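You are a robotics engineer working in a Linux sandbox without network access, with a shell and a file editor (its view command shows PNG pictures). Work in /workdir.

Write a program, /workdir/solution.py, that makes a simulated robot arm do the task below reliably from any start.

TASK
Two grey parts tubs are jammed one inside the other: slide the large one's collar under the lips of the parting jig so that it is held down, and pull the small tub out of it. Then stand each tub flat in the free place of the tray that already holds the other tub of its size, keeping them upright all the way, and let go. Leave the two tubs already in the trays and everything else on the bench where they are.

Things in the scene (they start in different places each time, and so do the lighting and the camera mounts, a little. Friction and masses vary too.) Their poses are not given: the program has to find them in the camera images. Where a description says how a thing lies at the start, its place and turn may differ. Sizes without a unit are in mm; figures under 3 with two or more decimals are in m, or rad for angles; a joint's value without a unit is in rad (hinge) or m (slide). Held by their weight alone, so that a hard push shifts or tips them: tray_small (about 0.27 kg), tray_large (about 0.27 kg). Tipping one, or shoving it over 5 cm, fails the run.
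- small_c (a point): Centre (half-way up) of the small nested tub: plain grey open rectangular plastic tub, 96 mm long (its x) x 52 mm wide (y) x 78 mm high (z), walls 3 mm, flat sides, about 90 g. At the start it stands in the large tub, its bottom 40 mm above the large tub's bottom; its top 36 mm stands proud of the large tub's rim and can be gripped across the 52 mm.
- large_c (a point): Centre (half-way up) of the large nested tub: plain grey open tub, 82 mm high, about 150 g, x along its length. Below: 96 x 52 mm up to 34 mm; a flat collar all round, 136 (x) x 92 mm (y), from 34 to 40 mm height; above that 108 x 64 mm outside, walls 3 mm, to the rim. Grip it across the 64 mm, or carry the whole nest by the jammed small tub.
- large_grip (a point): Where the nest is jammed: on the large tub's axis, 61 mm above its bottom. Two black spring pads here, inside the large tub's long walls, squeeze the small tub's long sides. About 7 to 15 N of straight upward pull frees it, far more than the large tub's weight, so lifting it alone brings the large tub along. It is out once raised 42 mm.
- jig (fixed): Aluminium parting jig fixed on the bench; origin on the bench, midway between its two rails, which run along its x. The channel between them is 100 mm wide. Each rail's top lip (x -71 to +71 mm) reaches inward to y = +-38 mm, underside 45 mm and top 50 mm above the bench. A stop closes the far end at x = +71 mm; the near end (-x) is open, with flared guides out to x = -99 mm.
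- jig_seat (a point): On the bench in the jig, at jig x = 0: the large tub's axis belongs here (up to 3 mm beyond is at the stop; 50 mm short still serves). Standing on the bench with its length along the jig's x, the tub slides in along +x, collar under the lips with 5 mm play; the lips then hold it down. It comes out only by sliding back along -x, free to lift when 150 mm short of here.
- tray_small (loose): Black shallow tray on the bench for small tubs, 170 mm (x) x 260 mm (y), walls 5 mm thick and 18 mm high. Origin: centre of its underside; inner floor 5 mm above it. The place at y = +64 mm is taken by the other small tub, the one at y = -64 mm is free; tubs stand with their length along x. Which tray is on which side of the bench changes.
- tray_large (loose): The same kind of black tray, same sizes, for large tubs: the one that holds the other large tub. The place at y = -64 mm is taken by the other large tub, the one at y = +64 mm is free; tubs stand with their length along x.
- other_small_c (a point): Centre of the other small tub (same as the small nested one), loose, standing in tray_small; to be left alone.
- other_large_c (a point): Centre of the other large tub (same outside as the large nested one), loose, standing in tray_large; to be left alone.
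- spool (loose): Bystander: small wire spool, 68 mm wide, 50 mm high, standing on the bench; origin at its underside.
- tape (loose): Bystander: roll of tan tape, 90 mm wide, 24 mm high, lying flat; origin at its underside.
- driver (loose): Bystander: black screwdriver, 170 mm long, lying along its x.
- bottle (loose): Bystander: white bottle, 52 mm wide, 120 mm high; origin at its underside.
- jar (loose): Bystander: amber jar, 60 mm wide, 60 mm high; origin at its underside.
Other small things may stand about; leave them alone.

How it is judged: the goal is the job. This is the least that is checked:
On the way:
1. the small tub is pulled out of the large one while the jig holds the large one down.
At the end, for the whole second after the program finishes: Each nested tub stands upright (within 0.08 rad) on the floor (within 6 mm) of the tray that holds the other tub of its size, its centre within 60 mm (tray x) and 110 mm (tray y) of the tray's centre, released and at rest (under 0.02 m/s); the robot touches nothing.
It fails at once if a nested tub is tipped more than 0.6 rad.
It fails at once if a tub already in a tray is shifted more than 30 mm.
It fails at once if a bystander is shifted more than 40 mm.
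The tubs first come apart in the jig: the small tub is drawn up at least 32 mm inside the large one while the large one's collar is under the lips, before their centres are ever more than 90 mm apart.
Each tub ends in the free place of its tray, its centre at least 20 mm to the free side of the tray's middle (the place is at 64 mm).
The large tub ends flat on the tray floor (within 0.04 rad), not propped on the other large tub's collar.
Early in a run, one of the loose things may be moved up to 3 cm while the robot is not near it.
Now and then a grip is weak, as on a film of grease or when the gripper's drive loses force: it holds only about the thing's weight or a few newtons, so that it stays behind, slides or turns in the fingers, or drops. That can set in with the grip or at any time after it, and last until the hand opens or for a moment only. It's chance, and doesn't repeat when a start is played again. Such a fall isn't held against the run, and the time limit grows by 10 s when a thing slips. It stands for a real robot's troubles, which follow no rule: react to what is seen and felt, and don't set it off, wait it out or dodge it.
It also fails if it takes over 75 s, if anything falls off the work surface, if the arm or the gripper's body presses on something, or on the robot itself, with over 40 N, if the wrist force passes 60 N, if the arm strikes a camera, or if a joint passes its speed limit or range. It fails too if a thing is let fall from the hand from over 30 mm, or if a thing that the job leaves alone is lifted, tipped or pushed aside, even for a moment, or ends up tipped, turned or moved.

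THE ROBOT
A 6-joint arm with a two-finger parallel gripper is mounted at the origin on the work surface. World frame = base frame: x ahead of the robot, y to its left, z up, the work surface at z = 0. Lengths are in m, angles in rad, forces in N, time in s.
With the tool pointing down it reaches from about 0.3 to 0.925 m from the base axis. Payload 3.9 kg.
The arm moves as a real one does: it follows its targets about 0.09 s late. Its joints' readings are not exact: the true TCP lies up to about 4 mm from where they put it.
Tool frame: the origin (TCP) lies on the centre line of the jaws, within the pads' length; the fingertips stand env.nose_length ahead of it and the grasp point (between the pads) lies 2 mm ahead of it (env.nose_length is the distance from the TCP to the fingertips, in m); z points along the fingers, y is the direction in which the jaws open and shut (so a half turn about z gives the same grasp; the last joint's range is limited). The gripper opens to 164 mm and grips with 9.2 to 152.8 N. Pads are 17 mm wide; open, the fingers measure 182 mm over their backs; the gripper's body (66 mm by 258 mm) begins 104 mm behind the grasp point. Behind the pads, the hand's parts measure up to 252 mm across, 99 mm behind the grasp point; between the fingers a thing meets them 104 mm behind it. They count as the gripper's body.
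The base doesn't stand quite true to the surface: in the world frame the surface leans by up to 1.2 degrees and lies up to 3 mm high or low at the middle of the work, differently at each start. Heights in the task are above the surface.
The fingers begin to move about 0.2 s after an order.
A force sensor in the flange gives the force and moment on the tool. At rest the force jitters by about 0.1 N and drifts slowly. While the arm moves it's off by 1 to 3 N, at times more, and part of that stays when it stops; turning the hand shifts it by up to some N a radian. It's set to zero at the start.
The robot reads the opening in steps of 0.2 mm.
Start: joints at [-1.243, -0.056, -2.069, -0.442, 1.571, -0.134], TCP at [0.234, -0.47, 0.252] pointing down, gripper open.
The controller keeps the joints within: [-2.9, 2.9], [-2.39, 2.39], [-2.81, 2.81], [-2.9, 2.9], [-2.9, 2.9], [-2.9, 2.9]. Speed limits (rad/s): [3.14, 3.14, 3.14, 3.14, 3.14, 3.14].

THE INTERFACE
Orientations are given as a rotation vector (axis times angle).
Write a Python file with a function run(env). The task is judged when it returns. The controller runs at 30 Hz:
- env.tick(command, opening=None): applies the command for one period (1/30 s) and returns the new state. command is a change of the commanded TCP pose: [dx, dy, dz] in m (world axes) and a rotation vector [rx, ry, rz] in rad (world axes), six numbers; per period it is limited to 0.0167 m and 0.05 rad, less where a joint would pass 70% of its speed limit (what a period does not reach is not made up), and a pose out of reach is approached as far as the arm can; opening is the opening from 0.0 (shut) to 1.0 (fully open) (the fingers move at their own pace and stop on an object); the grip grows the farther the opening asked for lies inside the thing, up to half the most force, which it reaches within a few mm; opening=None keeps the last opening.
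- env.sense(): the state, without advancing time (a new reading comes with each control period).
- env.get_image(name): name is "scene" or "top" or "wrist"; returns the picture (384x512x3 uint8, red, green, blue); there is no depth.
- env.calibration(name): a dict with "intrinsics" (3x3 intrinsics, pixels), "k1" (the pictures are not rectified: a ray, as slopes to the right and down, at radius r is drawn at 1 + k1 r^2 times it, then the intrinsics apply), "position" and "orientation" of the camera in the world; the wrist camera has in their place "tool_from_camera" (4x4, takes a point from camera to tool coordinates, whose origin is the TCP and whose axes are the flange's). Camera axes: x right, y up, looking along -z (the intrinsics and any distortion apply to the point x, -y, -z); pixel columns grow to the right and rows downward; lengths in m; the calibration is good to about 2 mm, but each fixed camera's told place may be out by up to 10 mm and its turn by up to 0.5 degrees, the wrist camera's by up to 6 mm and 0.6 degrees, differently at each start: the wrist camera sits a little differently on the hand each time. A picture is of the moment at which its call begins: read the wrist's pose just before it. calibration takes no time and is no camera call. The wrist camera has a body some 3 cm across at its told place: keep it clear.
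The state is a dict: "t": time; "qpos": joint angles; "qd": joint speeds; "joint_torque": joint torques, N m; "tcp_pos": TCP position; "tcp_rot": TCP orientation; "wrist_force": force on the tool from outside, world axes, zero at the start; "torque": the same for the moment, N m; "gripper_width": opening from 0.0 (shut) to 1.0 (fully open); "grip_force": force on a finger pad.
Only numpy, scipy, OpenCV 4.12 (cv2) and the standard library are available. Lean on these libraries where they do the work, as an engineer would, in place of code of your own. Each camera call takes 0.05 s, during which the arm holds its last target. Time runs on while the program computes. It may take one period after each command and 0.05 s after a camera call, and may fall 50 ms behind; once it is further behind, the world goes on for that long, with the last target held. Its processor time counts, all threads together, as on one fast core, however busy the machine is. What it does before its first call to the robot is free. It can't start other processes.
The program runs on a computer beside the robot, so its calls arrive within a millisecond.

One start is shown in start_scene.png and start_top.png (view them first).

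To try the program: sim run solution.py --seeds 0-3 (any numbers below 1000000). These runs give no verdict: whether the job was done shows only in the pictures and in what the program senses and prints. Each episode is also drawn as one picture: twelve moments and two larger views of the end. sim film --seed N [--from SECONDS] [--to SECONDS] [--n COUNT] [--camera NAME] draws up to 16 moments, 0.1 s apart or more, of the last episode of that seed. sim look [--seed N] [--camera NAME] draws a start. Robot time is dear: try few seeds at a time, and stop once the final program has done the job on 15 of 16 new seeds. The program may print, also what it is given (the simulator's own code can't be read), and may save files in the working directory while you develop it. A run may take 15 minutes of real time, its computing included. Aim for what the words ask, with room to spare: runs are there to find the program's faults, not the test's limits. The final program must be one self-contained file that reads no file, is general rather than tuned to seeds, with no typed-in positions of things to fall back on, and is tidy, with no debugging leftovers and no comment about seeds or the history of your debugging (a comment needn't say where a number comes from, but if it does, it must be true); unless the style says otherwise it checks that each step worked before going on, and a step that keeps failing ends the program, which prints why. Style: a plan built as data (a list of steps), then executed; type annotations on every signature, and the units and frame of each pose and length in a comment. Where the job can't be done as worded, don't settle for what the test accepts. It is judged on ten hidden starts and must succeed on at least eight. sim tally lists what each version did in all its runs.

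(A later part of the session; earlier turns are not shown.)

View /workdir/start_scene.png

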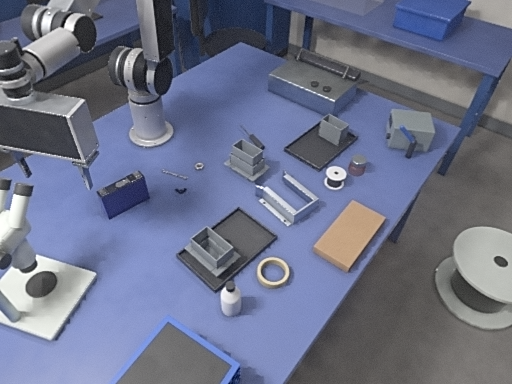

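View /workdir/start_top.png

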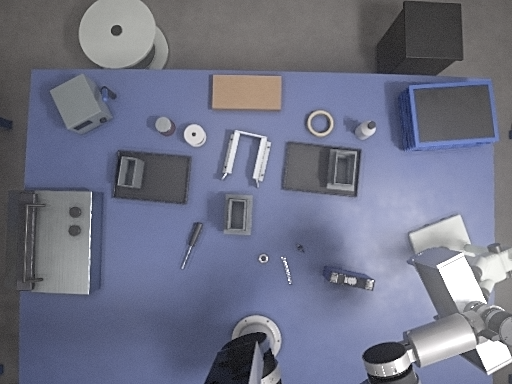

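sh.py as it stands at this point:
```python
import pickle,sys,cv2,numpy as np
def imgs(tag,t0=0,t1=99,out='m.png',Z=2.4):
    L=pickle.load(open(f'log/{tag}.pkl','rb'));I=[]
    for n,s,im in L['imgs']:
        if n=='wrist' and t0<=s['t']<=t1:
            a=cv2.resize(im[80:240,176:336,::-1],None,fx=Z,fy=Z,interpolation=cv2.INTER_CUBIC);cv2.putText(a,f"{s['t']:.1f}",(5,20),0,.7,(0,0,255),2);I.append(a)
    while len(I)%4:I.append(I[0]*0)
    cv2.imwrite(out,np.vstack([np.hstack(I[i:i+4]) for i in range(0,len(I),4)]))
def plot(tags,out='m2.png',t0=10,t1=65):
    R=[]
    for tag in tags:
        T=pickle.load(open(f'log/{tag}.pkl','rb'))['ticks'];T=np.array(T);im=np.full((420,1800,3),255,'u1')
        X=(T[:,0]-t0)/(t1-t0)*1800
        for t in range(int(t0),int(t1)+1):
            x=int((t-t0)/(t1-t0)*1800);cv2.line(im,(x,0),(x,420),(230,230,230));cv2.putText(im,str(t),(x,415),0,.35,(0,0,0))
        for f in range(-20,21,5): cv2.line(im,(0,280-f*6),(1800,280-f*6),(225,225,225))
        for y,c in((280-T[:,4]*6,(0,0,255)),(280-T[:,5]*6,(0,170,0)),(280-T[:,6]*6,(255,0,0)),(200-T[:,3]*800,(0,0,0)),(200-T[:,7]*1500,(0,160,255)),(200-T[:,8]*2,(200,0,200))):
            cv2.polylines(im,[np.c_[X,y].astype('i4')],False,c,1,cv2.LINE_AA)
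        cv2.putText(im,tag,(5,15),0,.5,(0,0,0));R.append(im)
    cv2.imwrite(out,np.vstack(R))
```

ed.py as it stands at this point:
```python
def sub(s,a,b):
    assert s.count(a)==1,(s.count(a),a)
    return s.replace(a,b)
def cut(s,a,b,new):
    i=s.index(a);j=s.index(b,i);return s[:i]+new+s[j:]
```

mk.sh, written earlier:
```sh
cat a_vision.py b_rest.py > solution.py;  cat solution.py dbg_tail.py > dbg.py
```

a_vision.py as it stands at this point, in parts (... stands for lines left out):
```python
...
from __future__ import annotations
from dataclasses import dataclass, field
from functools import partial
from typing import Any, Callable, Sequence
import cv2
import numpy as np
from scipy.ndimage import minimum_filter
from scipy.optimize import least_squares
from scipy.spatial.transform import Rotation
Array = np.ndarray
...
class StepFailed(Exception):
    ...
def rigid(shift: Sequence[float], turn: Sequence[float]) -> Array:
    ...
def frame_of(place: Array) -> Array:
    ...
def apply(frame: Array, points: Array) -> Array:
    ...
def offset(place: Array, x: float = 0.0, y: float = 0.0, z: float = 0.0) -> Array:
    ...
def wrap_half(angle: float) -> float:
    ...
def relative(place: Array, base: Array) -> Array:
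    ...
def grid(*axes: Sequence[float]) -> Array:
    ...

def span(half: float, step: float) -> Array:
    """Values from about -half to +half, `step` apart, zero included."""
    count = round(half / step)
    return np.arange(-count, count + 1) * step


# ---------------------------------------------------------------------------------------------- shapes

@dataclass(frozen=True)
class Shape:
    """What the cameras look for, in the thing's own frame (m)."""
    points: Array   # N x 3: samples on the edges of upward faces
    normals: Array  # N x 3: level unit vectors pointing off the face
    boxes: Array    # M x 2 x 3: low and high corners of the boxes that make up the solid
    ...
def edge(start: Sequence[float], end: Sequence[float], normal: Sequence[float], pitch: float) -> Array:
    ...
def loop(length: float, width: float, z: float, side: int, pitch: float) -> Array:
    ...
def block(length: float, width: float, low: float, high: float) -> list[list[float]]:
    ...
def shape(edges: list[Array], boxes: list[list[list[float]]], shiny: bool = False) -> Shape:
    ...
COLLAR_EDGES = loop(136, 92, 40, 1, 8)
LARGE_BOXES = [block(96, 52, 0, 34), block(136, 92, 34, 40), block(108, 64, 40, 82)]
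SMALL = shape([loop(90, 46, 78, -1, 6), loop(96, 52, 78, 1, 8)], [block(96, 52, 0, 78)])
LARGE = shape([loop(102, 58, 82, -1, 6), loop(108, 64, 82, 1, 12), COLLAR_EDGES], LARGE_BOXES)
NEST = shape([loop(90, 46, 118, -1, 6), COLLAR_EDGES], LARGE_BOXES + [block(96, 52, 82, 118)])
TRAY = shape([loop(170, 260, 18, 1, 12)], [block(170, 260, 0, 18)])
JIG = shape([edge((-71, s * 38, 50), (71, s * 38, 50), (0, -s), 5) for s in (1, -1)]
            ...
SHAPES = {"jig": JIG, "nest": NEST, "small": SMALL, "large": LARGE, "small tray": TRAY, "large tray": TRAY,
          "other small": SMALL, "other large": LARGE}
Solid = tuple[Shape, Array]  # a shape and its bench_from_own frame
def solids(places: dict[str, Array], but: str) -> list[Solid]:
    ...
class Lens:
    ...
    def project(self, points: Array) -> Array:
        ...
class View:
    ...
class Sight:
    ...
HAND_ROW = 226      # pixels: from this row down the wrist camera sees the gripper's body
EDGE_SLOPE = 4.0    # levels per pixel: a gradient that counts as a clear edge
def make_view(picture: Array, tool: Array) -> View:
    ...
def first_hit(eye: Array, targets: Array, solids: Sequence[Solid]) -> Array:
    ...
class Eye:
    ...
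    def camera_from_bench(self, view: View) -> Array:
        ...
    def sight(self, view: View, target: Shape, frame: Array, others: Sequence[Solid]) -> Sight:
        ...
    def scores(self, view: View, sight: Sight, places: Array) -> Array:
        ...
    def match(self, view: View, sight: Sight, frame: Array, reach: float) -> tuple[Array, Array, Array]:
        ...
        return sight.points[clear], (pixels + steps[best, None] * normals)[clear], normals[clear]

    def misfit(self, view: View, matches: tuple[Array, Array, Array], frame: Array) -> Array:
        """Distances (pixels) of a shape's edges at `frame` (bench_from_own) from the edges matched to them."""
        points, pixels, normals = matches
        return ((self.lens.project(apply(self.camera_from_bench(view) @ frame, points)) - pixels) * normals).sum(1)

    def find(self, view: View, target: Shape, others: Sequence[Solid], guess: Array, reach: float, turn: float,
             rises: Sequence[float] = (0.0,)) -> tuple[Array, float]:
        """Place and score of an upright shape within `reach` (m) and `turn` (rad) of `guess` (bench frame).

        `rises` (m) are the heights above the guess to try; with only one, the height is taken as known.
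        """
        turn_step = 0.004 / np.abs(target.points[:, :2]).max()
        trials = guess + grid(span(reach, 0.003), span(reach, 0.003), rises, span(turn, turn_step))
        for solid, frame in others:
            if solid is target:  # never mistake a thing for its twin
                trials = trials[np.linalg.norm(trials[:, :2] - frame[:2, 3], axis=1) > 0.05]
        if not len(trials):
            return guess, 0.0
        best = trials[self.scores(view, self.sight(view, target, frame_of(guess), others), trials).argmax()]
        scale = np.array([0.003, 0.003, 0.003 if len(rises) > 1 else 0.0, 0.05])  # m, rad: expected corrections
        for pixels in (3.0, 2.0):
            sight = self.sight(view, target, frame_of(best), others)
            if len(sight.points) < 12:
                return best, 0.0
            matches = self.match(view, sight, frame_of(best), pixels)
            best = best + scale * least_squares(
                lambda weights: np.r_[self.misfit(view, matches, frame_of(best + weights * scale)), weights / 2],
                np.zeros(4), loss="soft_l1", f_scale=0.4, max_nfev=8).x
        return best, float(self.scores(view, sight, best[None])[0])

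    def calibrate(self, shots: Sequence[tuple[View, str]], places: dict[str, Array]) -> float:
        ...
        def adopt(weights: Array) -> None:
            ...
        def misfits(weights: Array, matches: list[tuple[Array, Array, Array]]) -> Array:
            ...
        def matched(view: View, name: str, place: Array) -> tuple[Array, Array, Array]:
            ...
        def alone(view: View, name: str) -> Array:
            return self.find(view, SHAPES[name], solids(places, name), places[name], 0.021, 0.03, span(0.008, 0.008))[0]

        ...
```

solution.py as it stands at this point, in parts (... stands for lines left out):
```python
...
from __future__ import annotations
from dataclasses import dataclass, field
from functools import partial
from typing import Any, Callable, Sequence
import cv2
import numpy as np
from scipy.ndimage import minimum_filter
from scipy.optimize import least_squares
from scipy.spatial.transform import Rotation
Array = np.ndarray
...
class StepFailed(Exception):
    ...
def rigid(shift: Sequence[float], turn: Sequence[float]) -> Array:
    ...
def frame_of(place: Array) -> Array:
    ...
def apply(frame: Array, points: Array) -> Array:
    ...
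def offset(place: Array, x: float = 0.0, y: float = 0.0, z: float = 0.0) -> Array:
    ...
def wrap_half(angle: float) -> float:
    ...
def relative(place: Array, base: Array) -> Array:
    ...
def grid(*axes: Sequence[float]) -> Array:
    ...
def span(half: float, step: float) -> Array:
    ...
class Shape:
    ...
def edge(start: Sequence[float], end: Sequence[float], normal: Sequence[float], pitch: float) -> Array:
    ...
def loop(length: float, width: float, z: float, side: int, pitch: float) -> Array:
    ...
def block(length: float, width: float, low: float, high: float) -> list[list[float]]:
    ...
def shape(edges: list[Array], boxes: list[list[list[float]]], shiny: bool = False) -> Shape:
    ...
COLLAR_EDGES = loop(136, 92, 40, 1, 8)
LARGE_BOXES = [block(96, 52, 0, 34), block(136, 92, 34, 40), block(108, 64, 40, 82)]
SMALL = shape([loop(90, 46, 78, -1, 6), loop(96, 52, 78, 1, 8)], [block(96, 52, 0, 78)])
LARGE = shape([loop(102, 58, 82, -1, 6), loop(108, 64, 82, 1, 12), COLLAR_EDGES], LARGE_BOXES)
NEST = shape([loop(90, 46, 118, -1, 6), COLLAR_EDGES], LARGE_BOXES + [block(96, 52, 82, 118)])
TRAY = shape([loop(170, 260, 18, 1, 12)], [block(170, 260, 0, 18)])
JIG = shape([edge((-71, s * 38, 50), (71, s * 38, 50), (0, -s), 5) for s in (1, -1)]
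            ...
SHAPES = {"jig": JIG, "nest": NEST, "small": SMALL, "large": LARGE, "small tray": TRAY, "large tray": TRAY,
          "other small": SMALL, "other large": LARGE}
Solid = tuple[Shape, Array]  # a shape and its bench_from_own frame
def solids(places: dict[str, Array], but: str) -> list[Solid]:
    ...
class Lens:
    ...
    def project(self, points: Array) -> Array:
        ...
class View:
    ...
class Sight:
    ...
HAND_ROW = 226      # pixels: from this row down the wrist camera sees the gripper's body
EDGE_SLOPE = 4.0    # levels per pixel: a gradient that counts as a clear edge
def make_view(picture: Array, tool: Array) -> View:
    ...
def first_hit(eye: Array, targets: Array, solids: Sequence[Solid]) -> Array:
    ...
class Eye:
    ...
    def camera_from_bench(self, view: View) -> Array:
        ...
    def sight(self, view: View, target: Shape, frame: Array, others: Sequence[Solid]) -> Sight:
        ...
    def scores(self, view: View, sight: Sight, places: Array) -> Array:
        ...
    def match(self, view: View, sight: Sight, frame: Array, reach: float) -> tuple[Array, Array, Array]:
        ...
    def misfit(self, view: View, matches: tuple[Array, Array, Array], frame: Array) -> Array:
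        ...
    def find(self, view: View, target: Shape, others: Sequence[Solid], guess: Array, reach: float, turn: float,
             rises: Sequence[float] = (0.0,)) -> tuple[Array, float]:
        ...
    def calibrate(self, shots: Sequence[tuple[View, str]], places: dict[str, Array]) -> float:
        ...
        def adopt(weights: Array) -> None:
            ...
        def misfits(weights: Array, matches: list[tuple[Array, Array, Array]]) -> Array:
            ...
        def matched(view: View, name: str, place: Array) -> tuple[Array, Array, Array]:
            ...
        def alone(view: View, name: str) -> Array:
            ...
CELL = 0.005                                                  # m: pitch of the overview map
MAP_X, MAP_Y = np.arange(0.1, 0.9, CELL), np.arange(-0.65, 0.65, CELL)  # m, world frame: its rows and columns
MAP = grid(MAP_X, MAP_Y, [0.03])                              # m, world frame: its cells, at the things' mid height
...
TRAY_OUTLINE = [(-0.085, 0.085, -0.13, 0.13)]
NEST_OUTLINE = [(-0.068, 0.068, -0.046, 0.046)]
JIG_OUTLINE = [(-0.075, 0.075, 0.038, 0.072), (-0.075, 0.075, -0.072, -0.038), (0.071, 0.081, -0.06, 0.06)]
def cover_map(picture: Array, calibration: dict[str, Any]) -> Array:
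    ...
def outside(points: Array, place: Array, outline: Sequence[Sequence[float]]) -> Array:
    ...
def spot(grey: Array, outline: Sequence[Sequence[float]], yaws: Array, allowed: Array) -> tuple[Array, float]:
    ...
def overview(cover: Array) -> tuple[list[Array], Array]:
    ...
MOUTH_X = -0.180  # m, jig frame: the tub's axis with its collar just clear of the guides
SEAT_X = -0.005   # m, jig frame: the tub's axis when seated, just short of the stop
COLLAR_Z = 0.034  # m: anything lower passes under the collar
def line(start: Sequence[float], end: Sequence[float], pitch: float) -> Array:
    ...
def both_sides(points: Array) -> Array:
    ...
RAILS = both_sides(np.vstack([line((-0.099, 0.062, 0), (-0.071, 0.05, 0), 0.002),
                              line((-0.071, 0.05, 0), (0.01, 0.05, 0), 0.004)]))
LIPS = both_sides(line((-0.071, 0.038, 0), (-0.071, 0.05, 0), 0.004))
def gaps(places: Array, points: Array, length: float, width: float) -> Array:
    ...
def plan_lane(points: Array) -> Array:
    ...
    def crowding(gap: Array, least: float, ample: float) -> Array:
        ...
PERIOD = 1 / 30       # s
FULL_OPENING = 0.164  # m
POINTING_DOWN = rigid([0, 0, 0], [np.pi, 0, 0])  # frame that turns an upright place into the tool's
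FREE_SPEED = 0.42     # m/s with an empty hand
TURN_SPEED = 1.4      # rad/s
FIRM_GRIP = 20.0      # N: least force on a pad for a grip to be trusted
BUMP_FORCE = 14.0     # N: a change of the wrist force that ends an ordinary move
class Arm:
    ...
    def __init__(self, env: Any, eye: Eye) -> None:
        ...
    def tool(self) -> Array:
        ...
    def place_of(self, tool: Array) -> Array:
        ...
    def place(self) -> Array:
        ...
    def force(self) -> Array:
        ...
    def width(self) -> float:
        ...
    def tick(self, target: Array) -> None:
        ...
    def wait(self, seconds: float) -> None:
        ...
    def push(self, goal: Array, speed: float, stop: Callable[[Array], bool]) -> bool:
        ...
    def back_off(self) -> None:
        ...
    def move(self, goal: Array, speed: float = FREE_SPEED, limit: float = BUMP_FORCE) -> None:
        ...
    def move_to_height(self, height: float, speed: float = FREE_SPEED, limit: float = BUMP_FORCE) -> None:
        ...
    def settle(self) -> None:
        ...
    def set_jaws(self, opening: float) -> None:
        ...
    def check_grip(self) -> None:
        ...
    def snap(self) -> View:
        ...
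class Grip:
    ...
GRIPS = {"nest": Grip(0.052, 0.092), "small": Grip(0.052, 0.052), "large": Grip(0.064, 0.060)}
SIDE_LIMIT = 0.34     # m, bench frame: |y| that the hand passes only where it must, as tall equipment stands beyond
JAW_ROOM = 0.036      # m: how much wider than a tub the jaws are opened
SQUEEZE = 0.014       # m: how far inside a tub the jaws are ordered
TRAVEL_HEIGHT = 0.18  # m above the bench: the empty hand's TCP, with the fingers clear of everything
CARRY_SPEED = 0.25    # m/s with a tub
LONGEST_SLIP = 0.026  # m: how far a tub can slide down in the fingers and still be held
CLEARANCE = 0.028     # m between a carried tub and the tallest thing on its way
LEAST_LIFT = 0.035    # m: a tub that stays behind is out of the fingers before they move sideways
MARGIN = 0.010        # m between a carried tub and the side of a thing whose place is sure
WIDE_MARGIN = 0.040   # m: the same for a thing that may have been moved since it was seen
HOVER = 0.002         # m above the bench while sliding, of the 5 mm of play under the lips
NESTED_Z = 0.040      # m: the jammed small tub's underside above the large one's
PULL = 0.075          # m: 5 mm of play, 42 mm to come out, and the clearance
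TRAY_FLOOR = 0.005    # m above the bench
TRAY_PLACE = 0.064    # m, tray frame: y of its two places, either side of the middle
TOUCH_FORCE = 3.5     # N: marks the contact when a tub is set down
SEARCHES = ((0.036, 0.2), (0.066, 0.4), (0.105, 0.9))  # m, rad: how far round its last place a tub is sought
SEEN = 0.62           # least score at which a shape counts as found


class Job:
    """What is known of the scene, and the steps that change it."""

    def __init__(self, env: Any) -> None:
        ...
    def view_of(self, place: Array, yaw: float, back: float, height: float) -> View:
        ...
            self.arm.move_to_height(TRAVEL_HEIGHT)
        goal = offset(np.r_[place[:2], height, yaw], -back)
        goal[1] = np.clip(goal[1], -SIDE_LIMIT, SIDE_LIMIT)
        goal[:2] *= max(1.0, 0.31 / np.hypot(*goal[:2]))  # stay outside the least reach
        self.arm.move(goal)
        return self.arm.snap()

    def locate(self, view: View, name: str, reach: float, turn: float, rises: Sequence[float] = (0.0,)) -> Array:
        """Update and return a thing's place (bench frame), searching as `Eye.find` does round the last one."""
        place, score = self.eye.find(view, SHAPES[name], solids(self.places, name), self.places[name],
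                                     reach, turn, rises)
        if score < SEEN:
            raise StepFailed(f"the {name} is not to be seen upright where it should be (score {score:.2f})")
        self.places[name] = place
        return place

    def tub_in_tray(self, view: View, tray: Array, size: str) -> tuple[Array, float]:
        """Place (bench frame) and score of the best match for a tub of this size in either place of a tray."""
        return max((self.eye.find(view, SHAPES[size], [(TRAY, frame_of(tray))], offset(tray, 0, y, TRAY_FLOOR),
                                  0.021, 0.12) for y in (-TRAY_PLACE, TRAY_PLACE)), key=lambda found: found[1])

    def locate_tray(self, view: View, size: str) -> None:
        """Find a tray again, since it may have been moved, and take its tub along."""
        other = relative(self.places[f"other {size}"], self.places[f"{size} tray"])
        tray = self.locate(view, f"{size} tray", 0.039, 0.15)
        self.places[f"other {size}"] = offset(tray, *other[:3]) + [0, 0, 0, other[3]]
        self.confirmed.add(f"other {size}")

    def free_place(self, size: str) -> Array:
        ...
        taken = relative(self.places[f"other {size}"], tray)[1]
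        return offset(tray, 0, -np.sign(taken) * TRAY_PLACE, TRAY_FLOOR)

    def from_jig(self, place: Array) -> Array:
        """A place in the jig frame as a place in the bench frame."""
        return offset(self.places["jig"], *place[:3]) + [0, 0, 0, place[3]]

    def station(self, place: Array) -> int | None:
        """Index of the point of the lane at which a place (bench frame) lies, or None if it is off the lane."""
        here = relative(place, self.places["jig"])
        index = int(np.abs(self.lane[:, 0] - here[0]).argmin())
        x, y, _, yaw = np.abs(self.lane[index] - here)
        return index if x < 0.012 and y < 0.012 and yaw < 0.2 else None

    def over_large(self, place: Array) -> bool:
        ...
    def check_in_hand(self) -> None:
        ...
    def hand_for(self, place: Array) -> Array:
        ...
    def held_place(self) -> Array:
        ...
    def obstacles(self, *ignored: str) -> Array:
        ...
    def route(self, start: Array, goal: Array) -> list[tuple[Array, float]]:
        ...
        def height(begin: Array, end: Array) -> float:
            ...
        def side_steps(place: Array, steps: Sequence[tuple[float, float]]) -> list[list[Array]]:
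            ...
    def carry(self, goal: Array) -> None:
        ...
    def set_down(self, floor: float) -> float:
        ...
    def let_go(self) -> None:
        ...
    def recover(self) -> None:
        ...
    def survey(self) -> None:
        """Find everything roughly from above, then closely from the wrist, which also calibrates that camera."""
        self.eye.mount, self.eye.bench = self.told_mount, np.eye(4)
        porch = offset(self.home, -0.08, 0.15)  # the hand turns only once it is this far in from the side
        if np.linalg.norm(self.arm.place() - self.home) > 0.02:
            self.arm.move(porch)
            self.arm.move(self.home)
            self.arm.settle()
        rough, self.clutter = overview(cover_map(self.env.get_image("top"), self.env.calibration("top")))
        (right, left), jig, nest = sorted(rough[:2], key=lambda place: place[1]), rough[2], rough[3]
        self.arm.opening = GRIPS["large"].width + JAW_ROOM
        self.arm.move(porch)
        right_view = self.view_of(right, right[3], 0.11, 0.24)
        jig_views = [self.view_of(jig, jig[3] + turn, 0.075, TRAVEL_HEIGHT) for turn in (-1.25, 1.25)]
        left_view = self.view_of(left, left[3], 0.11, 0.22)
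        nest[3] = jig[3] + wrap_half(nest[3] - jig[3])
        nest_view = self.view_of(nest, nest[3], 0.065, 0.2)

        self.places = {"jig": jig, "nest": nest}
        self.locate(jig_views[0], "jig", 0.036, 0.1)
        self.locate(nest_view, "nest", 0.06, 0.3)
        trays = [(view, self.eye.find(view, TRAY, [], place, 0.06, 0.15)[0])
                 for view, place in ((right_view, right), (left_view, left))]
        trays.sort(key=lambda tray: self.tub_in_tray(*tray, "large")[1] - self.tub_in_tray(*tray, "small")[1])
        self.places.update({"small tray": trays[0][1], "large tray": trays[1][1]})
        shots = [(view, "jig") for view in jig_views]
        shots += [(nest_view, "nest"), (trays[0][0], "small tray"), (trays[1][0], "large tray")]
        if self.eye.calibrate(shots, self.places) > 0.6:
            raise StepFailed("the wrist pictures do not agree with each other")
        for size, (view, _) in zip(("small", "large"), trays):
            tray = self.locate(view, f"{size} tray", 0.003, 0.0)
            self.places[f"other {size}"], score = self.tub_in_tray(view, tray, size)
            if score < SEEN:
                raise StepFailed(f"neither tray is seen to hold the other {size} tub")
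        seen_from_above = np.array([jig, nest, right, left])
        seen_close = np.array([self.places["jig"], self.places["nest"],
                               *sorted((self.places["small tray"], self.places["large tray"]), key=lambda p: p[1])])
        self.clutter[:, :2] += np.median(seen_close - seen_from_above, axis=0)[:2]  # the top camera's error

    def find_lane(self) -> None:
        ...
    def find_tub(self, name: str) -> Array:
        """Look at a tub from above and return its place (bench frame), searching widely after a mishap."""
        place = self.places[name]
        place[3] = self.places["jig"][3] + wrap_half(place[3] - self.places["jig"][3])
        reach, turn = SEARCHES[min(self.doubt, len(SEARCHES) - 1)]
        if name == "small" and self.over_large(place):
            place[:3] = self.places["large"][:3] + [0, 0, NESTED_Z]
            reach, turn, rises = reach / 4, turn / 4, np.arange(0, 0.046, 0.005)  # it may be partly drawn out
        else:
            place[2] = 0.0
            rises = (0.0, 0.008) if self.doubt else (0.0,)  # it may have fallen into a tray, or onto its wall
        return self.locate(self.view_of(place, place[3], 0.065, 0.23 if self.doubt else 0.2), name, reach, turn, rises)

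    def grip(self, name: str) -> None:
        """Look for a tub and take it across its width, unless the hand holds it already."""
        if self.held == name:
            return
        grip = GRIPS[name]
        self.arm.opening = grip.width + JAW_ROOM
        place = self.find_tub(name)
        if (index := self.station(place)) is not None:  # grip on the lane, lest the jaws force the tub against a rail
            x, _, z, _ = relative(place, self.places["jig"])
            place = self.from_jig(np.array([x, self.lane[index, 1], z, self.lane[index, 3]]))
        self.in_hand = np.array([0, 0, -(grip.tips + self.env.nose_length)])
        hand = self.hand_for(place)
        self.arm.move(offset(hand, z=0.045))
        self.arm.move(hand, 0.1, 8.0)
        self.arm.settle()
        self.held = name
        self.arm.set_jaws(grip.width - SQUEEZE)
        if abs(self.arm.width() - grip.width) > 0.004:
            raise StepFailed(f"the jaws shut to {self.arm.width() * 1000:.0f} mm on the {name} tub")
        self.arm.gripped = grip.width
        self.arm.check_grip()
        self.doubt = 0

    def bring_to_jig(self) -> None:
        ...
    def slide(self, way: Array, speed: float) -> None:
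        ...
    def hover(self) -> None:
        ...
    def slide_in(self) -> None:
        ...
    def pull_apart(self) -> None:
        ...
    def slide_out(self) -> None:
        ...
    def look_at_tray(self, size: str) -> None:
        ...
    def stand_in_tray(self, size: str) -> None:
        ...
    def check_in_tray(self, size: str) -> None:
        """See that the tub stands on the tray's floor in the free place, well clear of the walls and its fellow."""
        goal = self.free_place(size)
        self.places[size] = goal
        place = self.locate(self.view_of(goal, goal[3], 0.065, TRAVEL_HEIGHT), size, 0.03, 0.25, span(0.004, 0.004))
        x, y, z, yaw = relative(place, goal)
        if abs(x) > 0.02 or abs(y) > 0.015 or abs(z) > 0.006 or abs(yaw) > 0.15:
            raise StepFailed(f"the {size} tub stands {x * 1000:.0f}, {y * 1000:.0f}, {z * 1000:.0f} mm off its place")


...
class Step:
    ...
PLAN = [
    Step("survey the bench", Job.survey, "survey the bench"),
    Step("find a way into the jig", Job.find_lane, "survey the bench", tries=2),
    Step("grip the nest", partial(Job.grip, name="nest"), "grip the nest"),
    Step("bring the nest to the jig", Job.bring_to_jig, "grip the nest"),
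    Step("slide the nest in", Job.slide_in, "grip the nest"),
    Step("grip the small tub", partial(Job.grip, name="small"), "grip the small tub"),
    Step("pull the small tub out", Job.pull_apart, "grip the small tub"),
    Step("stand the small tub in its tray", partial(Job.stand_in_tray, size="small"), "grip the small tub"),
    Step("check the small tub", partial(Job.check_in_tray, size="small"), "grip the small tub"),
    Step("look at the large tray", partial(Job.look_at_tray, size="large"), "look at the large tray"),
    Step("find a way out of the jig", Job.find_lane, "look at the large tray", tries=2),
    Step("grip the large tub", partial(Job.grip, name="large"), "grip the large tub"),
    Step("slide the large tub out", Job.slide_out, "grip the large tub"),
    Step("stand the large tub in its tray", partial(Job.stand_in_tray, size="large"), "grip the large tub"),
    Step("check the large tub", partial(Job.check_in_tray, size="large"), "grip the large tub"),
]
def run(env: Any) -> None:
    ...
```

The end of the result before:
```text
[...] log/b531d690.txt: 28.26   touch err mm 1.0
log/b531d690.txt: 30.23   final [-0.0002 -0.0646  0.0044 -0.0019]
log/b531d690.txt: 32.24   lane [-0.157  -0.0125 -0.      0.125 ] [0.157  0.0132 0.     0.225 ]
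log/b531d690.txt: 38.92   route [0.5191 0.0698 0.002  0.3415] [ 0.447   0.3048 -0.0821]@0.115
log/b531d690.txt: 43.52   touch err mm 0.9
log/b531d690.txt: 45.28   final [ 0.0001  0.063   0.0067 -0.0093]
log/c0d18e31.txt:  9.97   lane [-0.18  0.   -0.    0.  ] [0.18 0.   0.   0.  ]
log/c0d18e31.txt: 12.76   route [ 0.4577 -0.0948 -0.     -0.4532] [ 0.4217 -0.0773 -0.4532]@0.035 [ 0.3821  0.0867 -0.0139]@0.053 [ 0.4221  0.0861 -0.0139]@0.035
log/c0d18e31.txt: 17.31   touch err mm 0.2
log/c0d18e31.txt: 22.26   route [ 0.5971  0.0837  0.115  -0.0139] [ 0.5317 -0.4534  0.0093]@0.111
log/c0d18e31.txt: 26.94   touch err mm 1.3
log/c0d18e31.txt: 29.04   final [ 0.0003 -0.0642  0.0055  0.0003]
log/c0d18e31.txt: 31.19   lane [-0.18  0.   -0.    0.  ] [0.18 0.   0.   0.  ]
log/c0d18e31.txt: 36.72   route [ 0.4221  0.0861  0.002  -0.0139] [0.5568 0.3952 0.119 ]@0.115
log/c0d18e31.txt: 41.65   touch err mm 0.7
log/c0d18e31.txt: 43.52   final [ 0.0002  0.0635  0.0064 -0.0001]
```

```bash
cd /workdir; grep -E "jig|fit large|cal" log/6d4ebe3e.txt; sed -n '9,32p' log/052c2b8e.txt; python3 -c "
from sh import *
imgs('6d4ebe3e',30,46,'a.png');imgs('052c2b8e',14,32,'b.png');cv2.imwrite('m.png',np.vstack([cv2.imread(x+'.png') for x in 'ab']));plot(['052c2b8e','00330f46'],t0=12,t1=40)
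print(pickle.load(open('log/6d4ebe3e.pkl','rb'))['places']['jig'])"
```

View /workdir/m.png

View /workdir/m2.png

```text
  9.70   cal 0.12500000000000097 [ 0.0653  0.0006 -0.2167] [-0.0054 -0.0034  1.      0.0045]
  9.70    fit large [ 0.4346 -0.424   0.005   0.0136] 0.98
  9.70    fit large [ 0.4304 -0.2937  0.005   0.0211] 0.31
  9.70 find a way into the jig
 12.43 bring the nest to the jig
 29.49 find a way out of the jig
 30.96    fit large [ 0.6291 -0.1146  0.      0.1386] 0.66
 35.04    fit large [ 0.631  -0.1164  0.0004  0.127 ] 0.66
 39.43    fit large [ 0.6339 -0.1158  0.0017  0.1367] 0.68
 43.79    fit large [ 0.6364 -0.1154  0.0005  0.1376] 0.65
 10.61 find a way into the jig
 10.61   lane [-0.1628  0.0329 -0.     -0.375 ] [0.1628 0.0329 0.     0.4   ]
 10.61 grip the nest
 11.55    fit nest [ 0.5055 -0.1648  0.      1.3804] 0.96
 13.37 bring the nest to the jig
 13.37   route [ 0.5055 -0.1648  0.      1.3804] [ 0.3877 -0.1421  1.3804]@0.035 [ 0.408   0.1939 -0.4237]@0.053 [ 0.4445  0.1775 -0.4237]@0.072
 17.53   front 8 0.93 2
 17.53   front 12 0.94 0
 18.92   touch err mm 7.2
 18.92 FAIL the nest did not touch down at the bench's height
 20.22 grip the nest
 20.85    fit nest [ 0.4452  0.1776  0.0004 -0.4212] 0.73
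 22.96 bring the nest to the jig
 22.96 slide the nest in
 23.23 FAIL the grip is weak (2 N)
 24.49 grip the nest
 25.12    fit nest [ 0.4441  0.1775  0.0009 -0.4207] 0.75
 27.25 bring the nest to the jig
 27.25 slide the nest in
 31.48   front 8 0.84 0
 31.48   front 10 1.0 1
 31.48   front 10 0.64 1
 31.48 grip the small tub
 31.48 pull the small tub out
[ 0.63420058 -0.10141635  0.          0.12927045]
```

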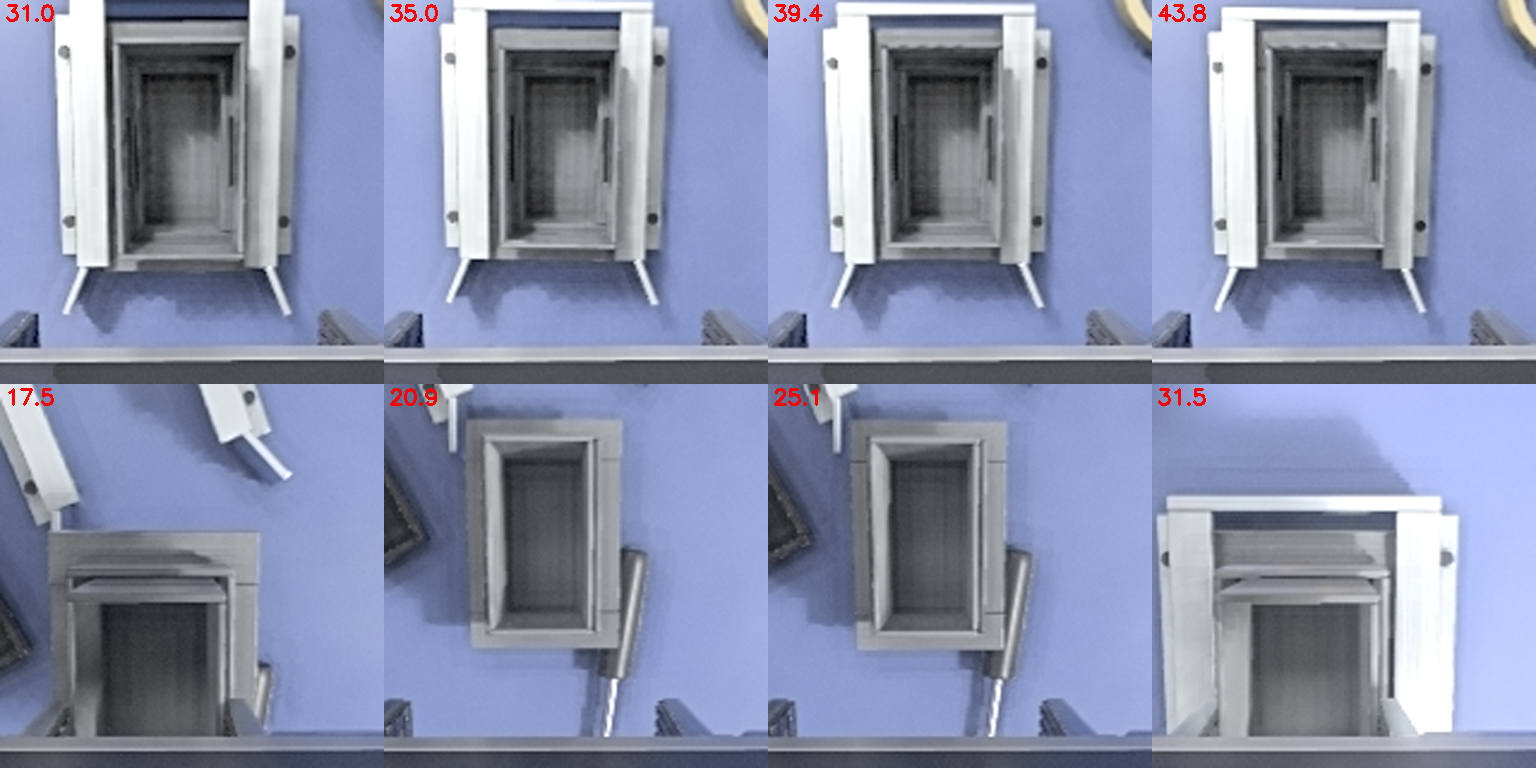

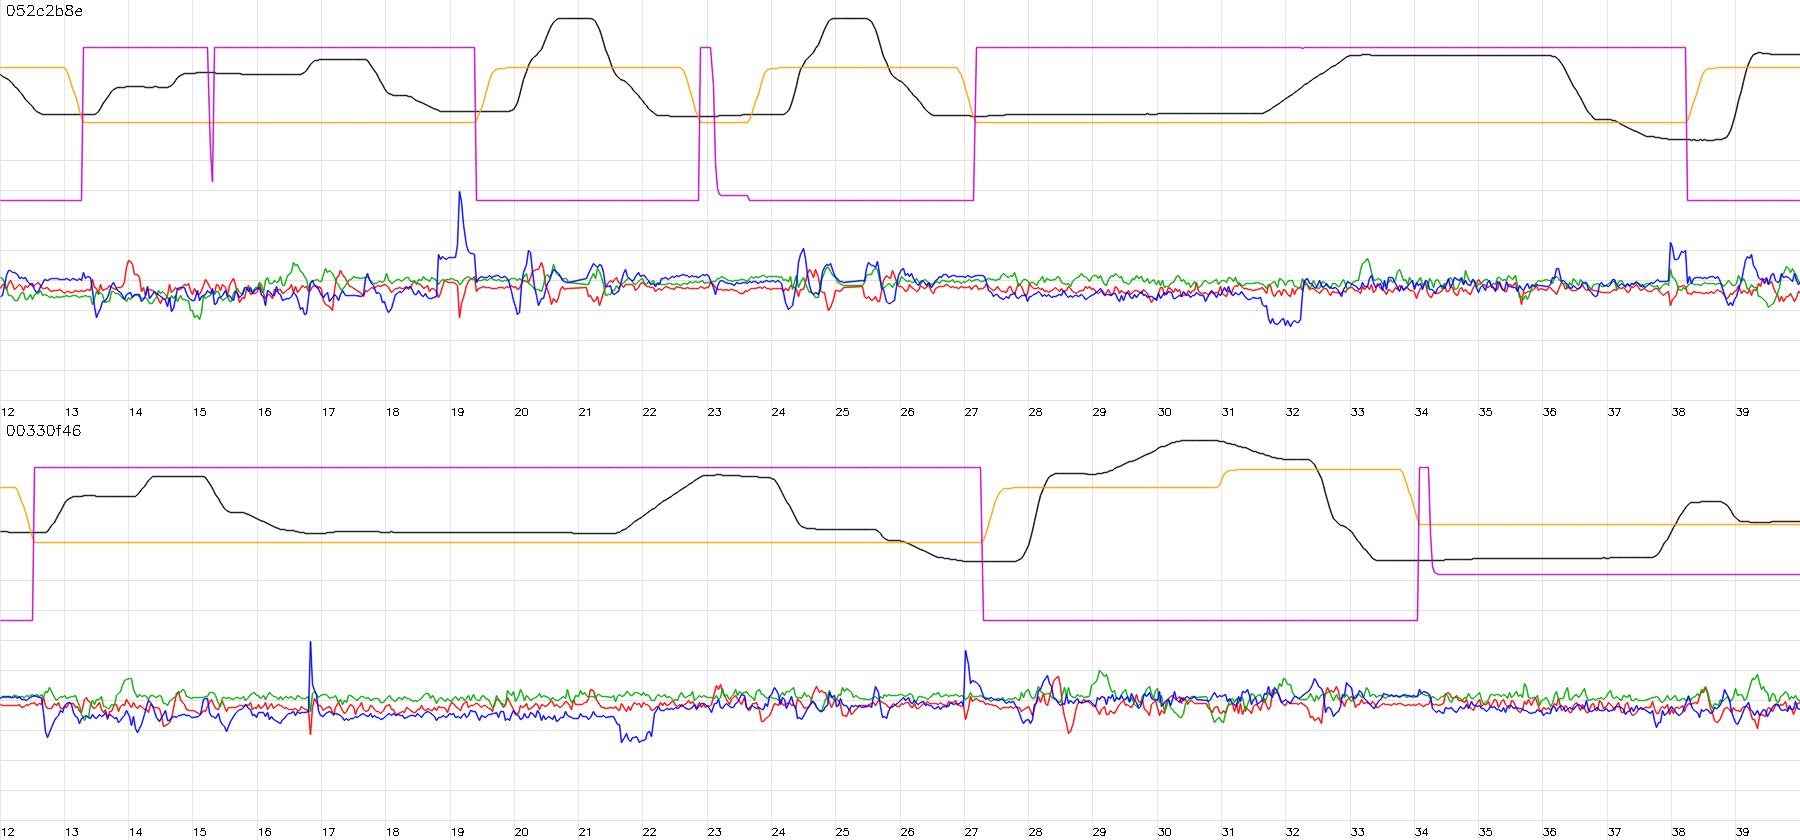

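```bash
cd /workdir; python3 - <<'E'
from ed import *
s=open('a_vision.py').read()
s=cut(s,"    def find(self","        for solid, frame in others:",'''    def find(self, view: View, target: Shape, others: Sequence[Solid], guess: Array,
             trials: Array) -> tuple[Array, float]:
        """The best of the trial places (bench frame) for a shape, refined, and its score.

        What is hidden is first judged with the shape at `guess`. If all trials have one height, it is kept.
        """
''')
s=sub(s,"0.003 if len(rises) > 1 else 0.0","0.003 if np.ptp(trials[:, 2]) > 0 else 0.0")
s=sub(s,'''# ---------------------------------------------------------------------------------------------- shapes
''','''def around(place: Array, reach: float, turn: float, rises: Sequence[float] = (0.0,)) -> Array:
    """Trial places within `reach` (m) and `turn` (rad) of a place (bench frame), at `rises` (m) above it."""
    return place + grid(span(reach, 0.003), span(reach, 0.003), rises, span(turn, 0.04))


# ---------------------------------------------------------------------------------------------- shapes
''')
s=sub(s,"            return self.find(view, SHAPES[name], solids(places, name), places[name], 0.021, 0.03, span(0.008, 0.008))[0]",
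"            trials = around(places[name], 0.021, 0.04, span(0.008, 0.008))\n            return self.find(view, SHAPES[name], solids(places, name), places[name], trials)[0]")
open('a_vision.py','w').write(s)
s=open('b_rest.py').read()
s=cut(s,"    def locate(self","        if score < SEEN:",'''    def locate(self, view: View, name: str, trials: Array) -> Array:
        """Find a thing among trial places; update and return its place (all bench frame)."""
        place, score = self.eye.find(view, SHAPES[name], solids(self.places, name), self.places[name], trials)
''')
s=cut(s,"        return max((self.eye.find(view, SHAPES[size]","    def locate_tray",'''        guesses = [offset(tray, 0, y, TRAY_FLOOR) for y in (-TRAY_PLACE, TRAY_PLACE)]
        return max((self.eye.find(view, SHAPES[size], [(TRAY, frame_of(tray))], guess, around(guess, 0.021, 0.12))
                    for guess in guesses), key=lambda found: found[1])

''')
s=sub(s,'''f"{size} tray", 0.039, 0.15)''','''f"{size} tray", around(self.places[f"{size} tray"], 0.039, 0.16))''')
s=sub(s,'"jig", 0.036, 0.1)','"jig", around(jig, 0.036, 0.12))')
s=sub(s,'"nest", 0.06, 0.3)','"nest", around(nest, 0.06, 0.3))')
s=sub(s,"TRAY, [], place, 0.06, 0.15)","TRAY, [], place, around(place, 0.06, 0.16))")
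s=sub(s,'''f"{size} tray", 0.003, 0.0)''','''f"{size} tray", around(self.places[f"{size} tray"], 0.003, 0.0))''')
s=sub(s,'''        place = self.locate(self.view_of(goal, goal[3], 0.065, TRAVEL_HEIGHT), size, 0.03, 0.25, span(0.004, 0.004))
''','''        view = self.view_of(goal, goal[3], 0.065, TRAVEL_HEIGHT)
        place = self.locate(view, size, around(goal, 0.03, 0.25, span(0.004, 0.004)))
''')
s=cut(s,"        if name == \"small\" and self.over_large(place):","    def grip(",'''        if name == "small" and self.over_large(place):  # it may be partly drawn out
            place[:3] = self.places["large"][:3] + [0, 0, NESTED_Z]
            trials = around(place, reach / 4, turn / 4, np.arange(0, 0.046, 0.005))
        elif name != "small" and self.under_lips(place):  # the rails keep it on the lane
            place[2] = 0.0
            trials = np.array([self.from_jig(point + [0, y, 0, 0]) for point in self.lane for y in span(0.003, 0.0015)])
        else:  # after a fall it may stand in a tray, or on its wall
            place[2] = 0.0
            trials = around(place, reach, turn, (0.0, 0.008) if self.doubt else (0.0,))
        return self.locate(self.view_of(place, place[3], 0.065, 0.23 if self.doubt else 0.2), name, trials)

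''')
s=sub(s,'''        return index if x < 0.012 and y < 0.012 and yaw < 0.2 else None
''','''        return index if self.under_lips(place) or (x < 0.012 and y < 0.012 and yaw < 0.2) else None
''')
s=sub(s,'''    def station(self''','''    def under_lips(self, place: Array) -> bool:
        """Whether the large tub, standing at a place (bench frame), would have its collar under the lips."""
        x, y, _, _ = relative(place, self.places["jig"])
        return -0.139 < x < 0.02 and abs(y) < 0.035

    def station(self''')
s=sub(s,"SEEN = 0.62 ","SEEN = 0.5  ")
s=sub(s,'''        if (index := self.station(place)) is not None:  # grip on the lane, lest the jaws force the tub against a rail
''','''        index = self.station(place)
        if index is not None and (name != "small" or self.over_large(place)):
            # Grip on the lane, so that the closing jaws cannot force the tub against a rail.
''')
open('b_rest.py','w').write(s)
E
sh mk.sh; cat > t10.py <<'E'
from solution import *
import pickle,glob
np.set_printoptions(precision=4,suppress=True,linewidth=200)
for f in sorted(glob.glob('log/*.pkl')):
    L=pickle.load(open(f,'rb'))
    if 'large' not in L['places']: continue
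    c=L['cal_wrist'];eye=Eye(Lens(c['intrinsics'],c['k1']),L['mount'],L['bench']);jig=L['places']['jig']
    for n,s,im in L['imgs']:
        if n!='wrist' or s['t']<27 or s['gripper_width']<.58: continue
        if np.hypot(*(s['tcp_pos'][:2]-offset(jig,-.07)[:2]))>.025: continue
        v=make_view(im,rigid(s['tcp_pos'],s['tcp_rot']))
        tr=np.array([offset(jig,x,y) for x in np.arange(-.18,-.004,.0025) for y in span(.003,.0015)])
        p,sc=eye.find(v,LARGE,[(JIG,frame_of(jig))],offset(jig,-.005),tr);print(f,round(s['t']),relative(p,jig),round(sc,2))
E
python3 t10.py
```

```text
log/00330f46.pkl 32 [-0.0057 -0.0005  0.     -0.0022] 0.97
log/052c2b8e.pkl 44 [-0.0058  0.0028  0.      0.0039] 0.81
log/0dd61c7b.pkl 30 [-0.0046 -0.0025  0.     -0.    ] 0.86
log/5122d7c5.pkl 32 [-0.0054  0.0035  0.     -0.003 ] 0.92
log/6d4ebe3e.pkl 31 [-0.0069 -0.0016  0.      0.0016] 0.83
log/6d4ebe3e.pkl 35 [-0.0051 -0.0031  0.     -0.0008] 0.79
log/6d4ebe3e.pkl 39 [-0.0022 -0.0032  0.     -0.0004] 0.82
log/6d4ebe3e.pkl 44 [-0.0062 -0.0032  0.     -0.0004] 0.5
log/72fb6f85.pkl 33 [-0.006  -0.0004  0.      0.0042] 0.83
log/781ac5e8.pkl 30 [-0.0067 -0.0024  0.     -0.0139] 0.82
log/868ba6ff.pkl 34 [-0.0061  0.0022  0.     -0.0004] 0.78
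log/a402e256.pkl 34 [-0.0057  0.0025  0.      0.003 ] 0.83
log/a5adf76d.pkl 35 [-0.0049 -0.0008  0.     -0.0041] 0.93
log/aaed3917.pkl 33 [-0.0066  0.0007  0.      0.0028] 0.85
log/b531d690.pkl 34 [-0.0064 -0.0026  0.     -0.0144] 0.88
log/beedece8.pkl 32 [-0.0043  0.0026  0.      0.0027] 0.87
log/c0d18e31.pkl 32 [-0.006  -0.0021  0.     -0.0028] 0.83
log/e5f90f0f.pkl 32 [-0.0058 -0.0025  0.     -0.0014] 0.96
log/efdaa442.pkl 44 [-0.0058 -0.0013  0.     -0.0028] 0.91
```

```bash
cd /workdir; python3 - <<'E'
from ed import *
s=open('b_rest.py').read()
s=sub(s,"            trials = np.array([self.from_jig(point + [0, y, 0, 0]) for point in self.lane for y in span(0.003, 0.0015)])\n",
"""            shifts = grid((0.0, 0.0075), span(0.003, 0.0015), [0.0], [0.0])  # m: on to the stop, and across the play
            trials = np.array([self.from_jig(point + shift) for point in self.lane for shift in shifts])
""")
open('b_rest.py','w').write(s)
E
sh mk.sh
inj(){ cat dbg.py > $1; cat >> $1 <<E
_INJ=$2
_t0={};_lg=_log
def _log(*a):
    _lg(*a)
    if a[0] in _INJ and a[0] not in _t0: _t0[a[0]]=_E.t
_tk=_Env.tick
def _tick(s,c,o=None):
    on=[k for k,(d,l) in _INJ.items() if k in _t0 and _t0[k]+d<s.t<_t0[k]+d+l]
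    if on and _J.arm.gripped:
        r=dict(_tk(s,c,(_J.arm.gripped+.002)/.164));r['grip_force']=76.;return r
    return _tk(s,c,o)
_Env.tick=_tick
E
}
inj i1.py "{'slide the nest in':(1.9,.4),'pull the small tub out':(.3,.8),'slide the large tub out':(.6,.9)}"
inj i2.py "{'bring the nest to the jig':(.7,.4),'stand the small tub in its tray':(1.7,.4),'stand the large tub in its tray':(1.3,.4)}"
rm log/*.txt; sim run i1.py --seeds 105 | grep -v drawn; sim run i2.py --seeds 15 | grep -v drawn; for f in log/*.txt; do sed -n '9,$p' $f | grep -v front; done
```

```text
seed 105: ran (64.41 s, 4.17 s of it while the program computed)
  peaks (forces smoothed over 0.04 s; joint_speed as a share of its limit): {'wrist_N': 6.61, 'joint_speed': 0.56}
  printed:
    19.8 s: could not slide the nest in: the nest has shifted in the fingers
    26.0 s: could not pull the small tub out: the tub slipped out of the fingers
    43.9 s: could not slide the large tub out: the tub slipped out of the fingers
    46.0 s: could not grip the large tub: the large is not to be seen upright where it should be (score 0.39)
    51.9 s: could not slide the large tub out: the grip is weak (7 N)
    Done at 63.0 s: both tubs are seen standing in their trays.
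    log 6d4ebe3e
1 run
seed 15: ran (45.44 s, 7.79 s of it while the program computed)
  peaks (forces smoothed over 0.04 s; joint_speed as a share of its limit): {'wrist_N': 6.9, 'joint_speed': 0.57}
  printed:
    14.1 s: could not bring the nest to the jig: the tub slipped out of the fingers
    15.8 s: could not grip the nest: the nest is not to be seen upright where it should be (score 0.34)
    32.0 s: could not stand the small tub in its tray: the tub slipped out of the fingers
    33.9 s: could not grip the small tub: the small is not to be seen upright where it should be (score 0.40)
    38.5 s: could not grip the small tub: the jaws shut to 38 mm on the small tub
    40.5 s: could not grip the small tub: the small is not to be seen upright where it should be (score 0.35)
    42.5 s: could not grip the small tub: the small is not to be seen upright where it should be (score 0.35)
    Stopped: 'grip the small tub' failed 4 times.
    log 868ba6ff
1 run
  9.69 find a way into the jig
  9.69   lane [-0.18  0.   -0.    0.  ] [0.18 0.   0.   0.  ]
  9.69 grip the nest
 10.69    fit nest [ 0.4828  0.0524  0.     -0.2297] 0.91
 12.51 bring the nest to the jig
 12.51   route [ 0.4828  0.0524 -0.     -0.2297] [ 0.4439  0.0615 -0.2297]@0.035 [ 0.416  -0.1298  0.1292]@0.035 [ 0.4557 -0.1246  0.1292]@0.035
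 16.46   touch err mm 0.4
 16.46 slide the nest in
 19.79 FAIL the nest has shifted in the fingers
 21.11 grip the nest
 21.74    fit nest [ 0.5981 -0.1061  0.      0.1289] 0.96
 23.59 bring the nest to the jig
 23.59 slide the nest in
 24.56 grip the small tub
 24.56 pull the small tub out
 25.98 FAIL the tub slipped out of the fingers
 26.94 grip the small tub
 27.57    fit small [ 0.6288 -0.1017  0.0565  0.1288] 0.89
 29.43 pull the small tub out
 30.73 stand the small tub in its tray
 30.73   route [ 0.6288 -0.1021  0.115   0.1292] [0.6134 0.0169 0.1292]@0.110 [0.5972 0.2409 0.013 ]@0.046
 33.39    fit small tray [0.5959 0.3043 0.     0.0119] 0.98
 34.91   touch err mm 3.1
 36.14 check the small tub
 36.71    fit small [0.5965 0.24   0.0057 0.0112] 0.98
 36.71   final [-0.0001 -0.0643  0.0057 -0.0007]
 36.71 look at the large tray
 38.76    fit small tray [ 0.4358 -0.3588  0.      0.0189] 0.95
 38.76 find a way out of the jig
 38.76   lane [-0.18  0.   -0.    0.  ] [0.18 0.   0.   0.  ]
 38.76 grip the large tub
 40.22    fit large [ 0.627  -0.1036  0.      0.1131] 0.81
 42.13 slide the large tub out
 43.93 FAIL the tub slipped out of the fingers
 45.33 grip the large tub
 45.97    fit large [ 0.5416 -0.1123 -0.0014  0.122 ] 0.39
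 45.97 FAIL the large is not to be seen upright where it should be (score 0.39)
 46.66 grip the large tub
 46.96    fit large [ 0.5789 -0.1078 -0.0004  0.1192] 0.88
 51.67 slide the large tub out
 51.93 FAIL the grip is weak (7 N)
 53.33 grip the large tub
 53.97    fit large [ 0.5783 -0.1086  0.      0.1365] 0.87
 55.98 slide the large tub out
 57.85 stand the large tub in its tray
 57.85   route [ 0.4557 -0.1246  0.002   0.1292] [ 0.4346 -0.2948  0.0189]@0.046
 59.53    fit small tray [ 0.4355 -0.3595  0.      0.0185] 0.98
 61.22   touch err mm 0.7
 62.42 check the large tub
 62.98    fit large [ 0.4342 -0.2956  0.0059  0.0284] 0.88
 62.98   final [-0.      0.0639  0.0059  0.0099]
  9.96 find a way into the jig
  9.96   lane [-0.18  0.   -0.    0.  ] [0.18 0.   0.   0.  ]
  9.96 grip the nest
 10.93    fit nest [ 0.5366  0.0963  0.     -0.4666] 0.9
 12.74 bring the nest to the jig
 12.74   route [ 0.5366  0.0963 -0.     -0.4666] [ 0.5009  0.1143 -0.4666]@0.046 [ 0.4135 -0.048  -0.0843]@0.046 [ 0.4534 -0.0514 -0.0843]@0.035
 14.14 FAIL the tub slipped out of the fingers
 15.21 grip the nest
 15.84    fit nest [ 0.4647  0.0781 -0.0038 -0.4687] 0.34
 15.84 FAIL the nest is not to be seen upright where it should be (score 0.34)
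 16.42 grip the nest
 16.72    fit nest [ 0.4862  0.1209 -0.0007 -0.4699] 0.98
 20.65 bring the nest to the jig
 20.65   route [ 0.4862  0.1209 -0.0007 -0.4699] [ 0.4135 -0.048  -0.0843]@0.046 [ 0.4534 -0.0514 -0.0843]@0.035
 24.67   touch err mm -1.0
 24.67 slide the nest in
 28.00 grip the small tub
 28.00 pull the small tub out
 29.65 stand the small tub in its tray
 29.65   route [ 0.6278 -0.0661  0.115  -0.0843] [ 0.6379  0.0534 -0.0843]@0.110 [ 0.411   0.2638 -0.1076]@0.046
 32.05 FAIL the tub slipped out of the fingers
 33.28 grip the small tub
 33.92    fit small [ 0.3983  0.2281  0.009  -0.1145] 0.4
 33.92 FAIL the small is not to be seen upright where it should be (score 0.40)
 34.41 grip the small tub
 34.71    fit small [ 0.5307  0.2064  0.0191 -0.0896] 0.51
 38.48 FAIL the jaws shut to 38 mm on the small tub
 39.84 grip the small tub
 40.48    fit small [ 0.4648  0.2198 -0.0013 -0.1179] 0.35
 40.48 FAIL the small is not to be seen upright where it should be (score 0.35)
 42.17 grip the small tub
 42.47    fit small [ 0.4648  0.2199 -0.001  -0.1143] 0.35
 42.47 FAIL the small is not to be seen upright where it should be (score 0.35)
```

```bash
cd /workdir; python3 -c "
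import pickle,cv2,numpy as np
I=[]
for tag,ts in (('868ba6ff',(15.8,16.7,33.9,34.7,40.5)),('6d4ebe3e',(46,))):
  L=pickle.load(open(f'log/{tag}.pkl','rb'))
  for t in ts: I.append(min(L['imgs'],key=lambda a:abs(a[1]['t']-t))[2][:240,:,::-1])
cv2.imwrite('m.png',np.vstack([np.hstack(I[:3]),np.hstack(I[3:])]))
from sh import *
plot(['868ba6ff'],t0=12,t1=40)"
```

View /workdir/m.png

View /workdir/m2.png

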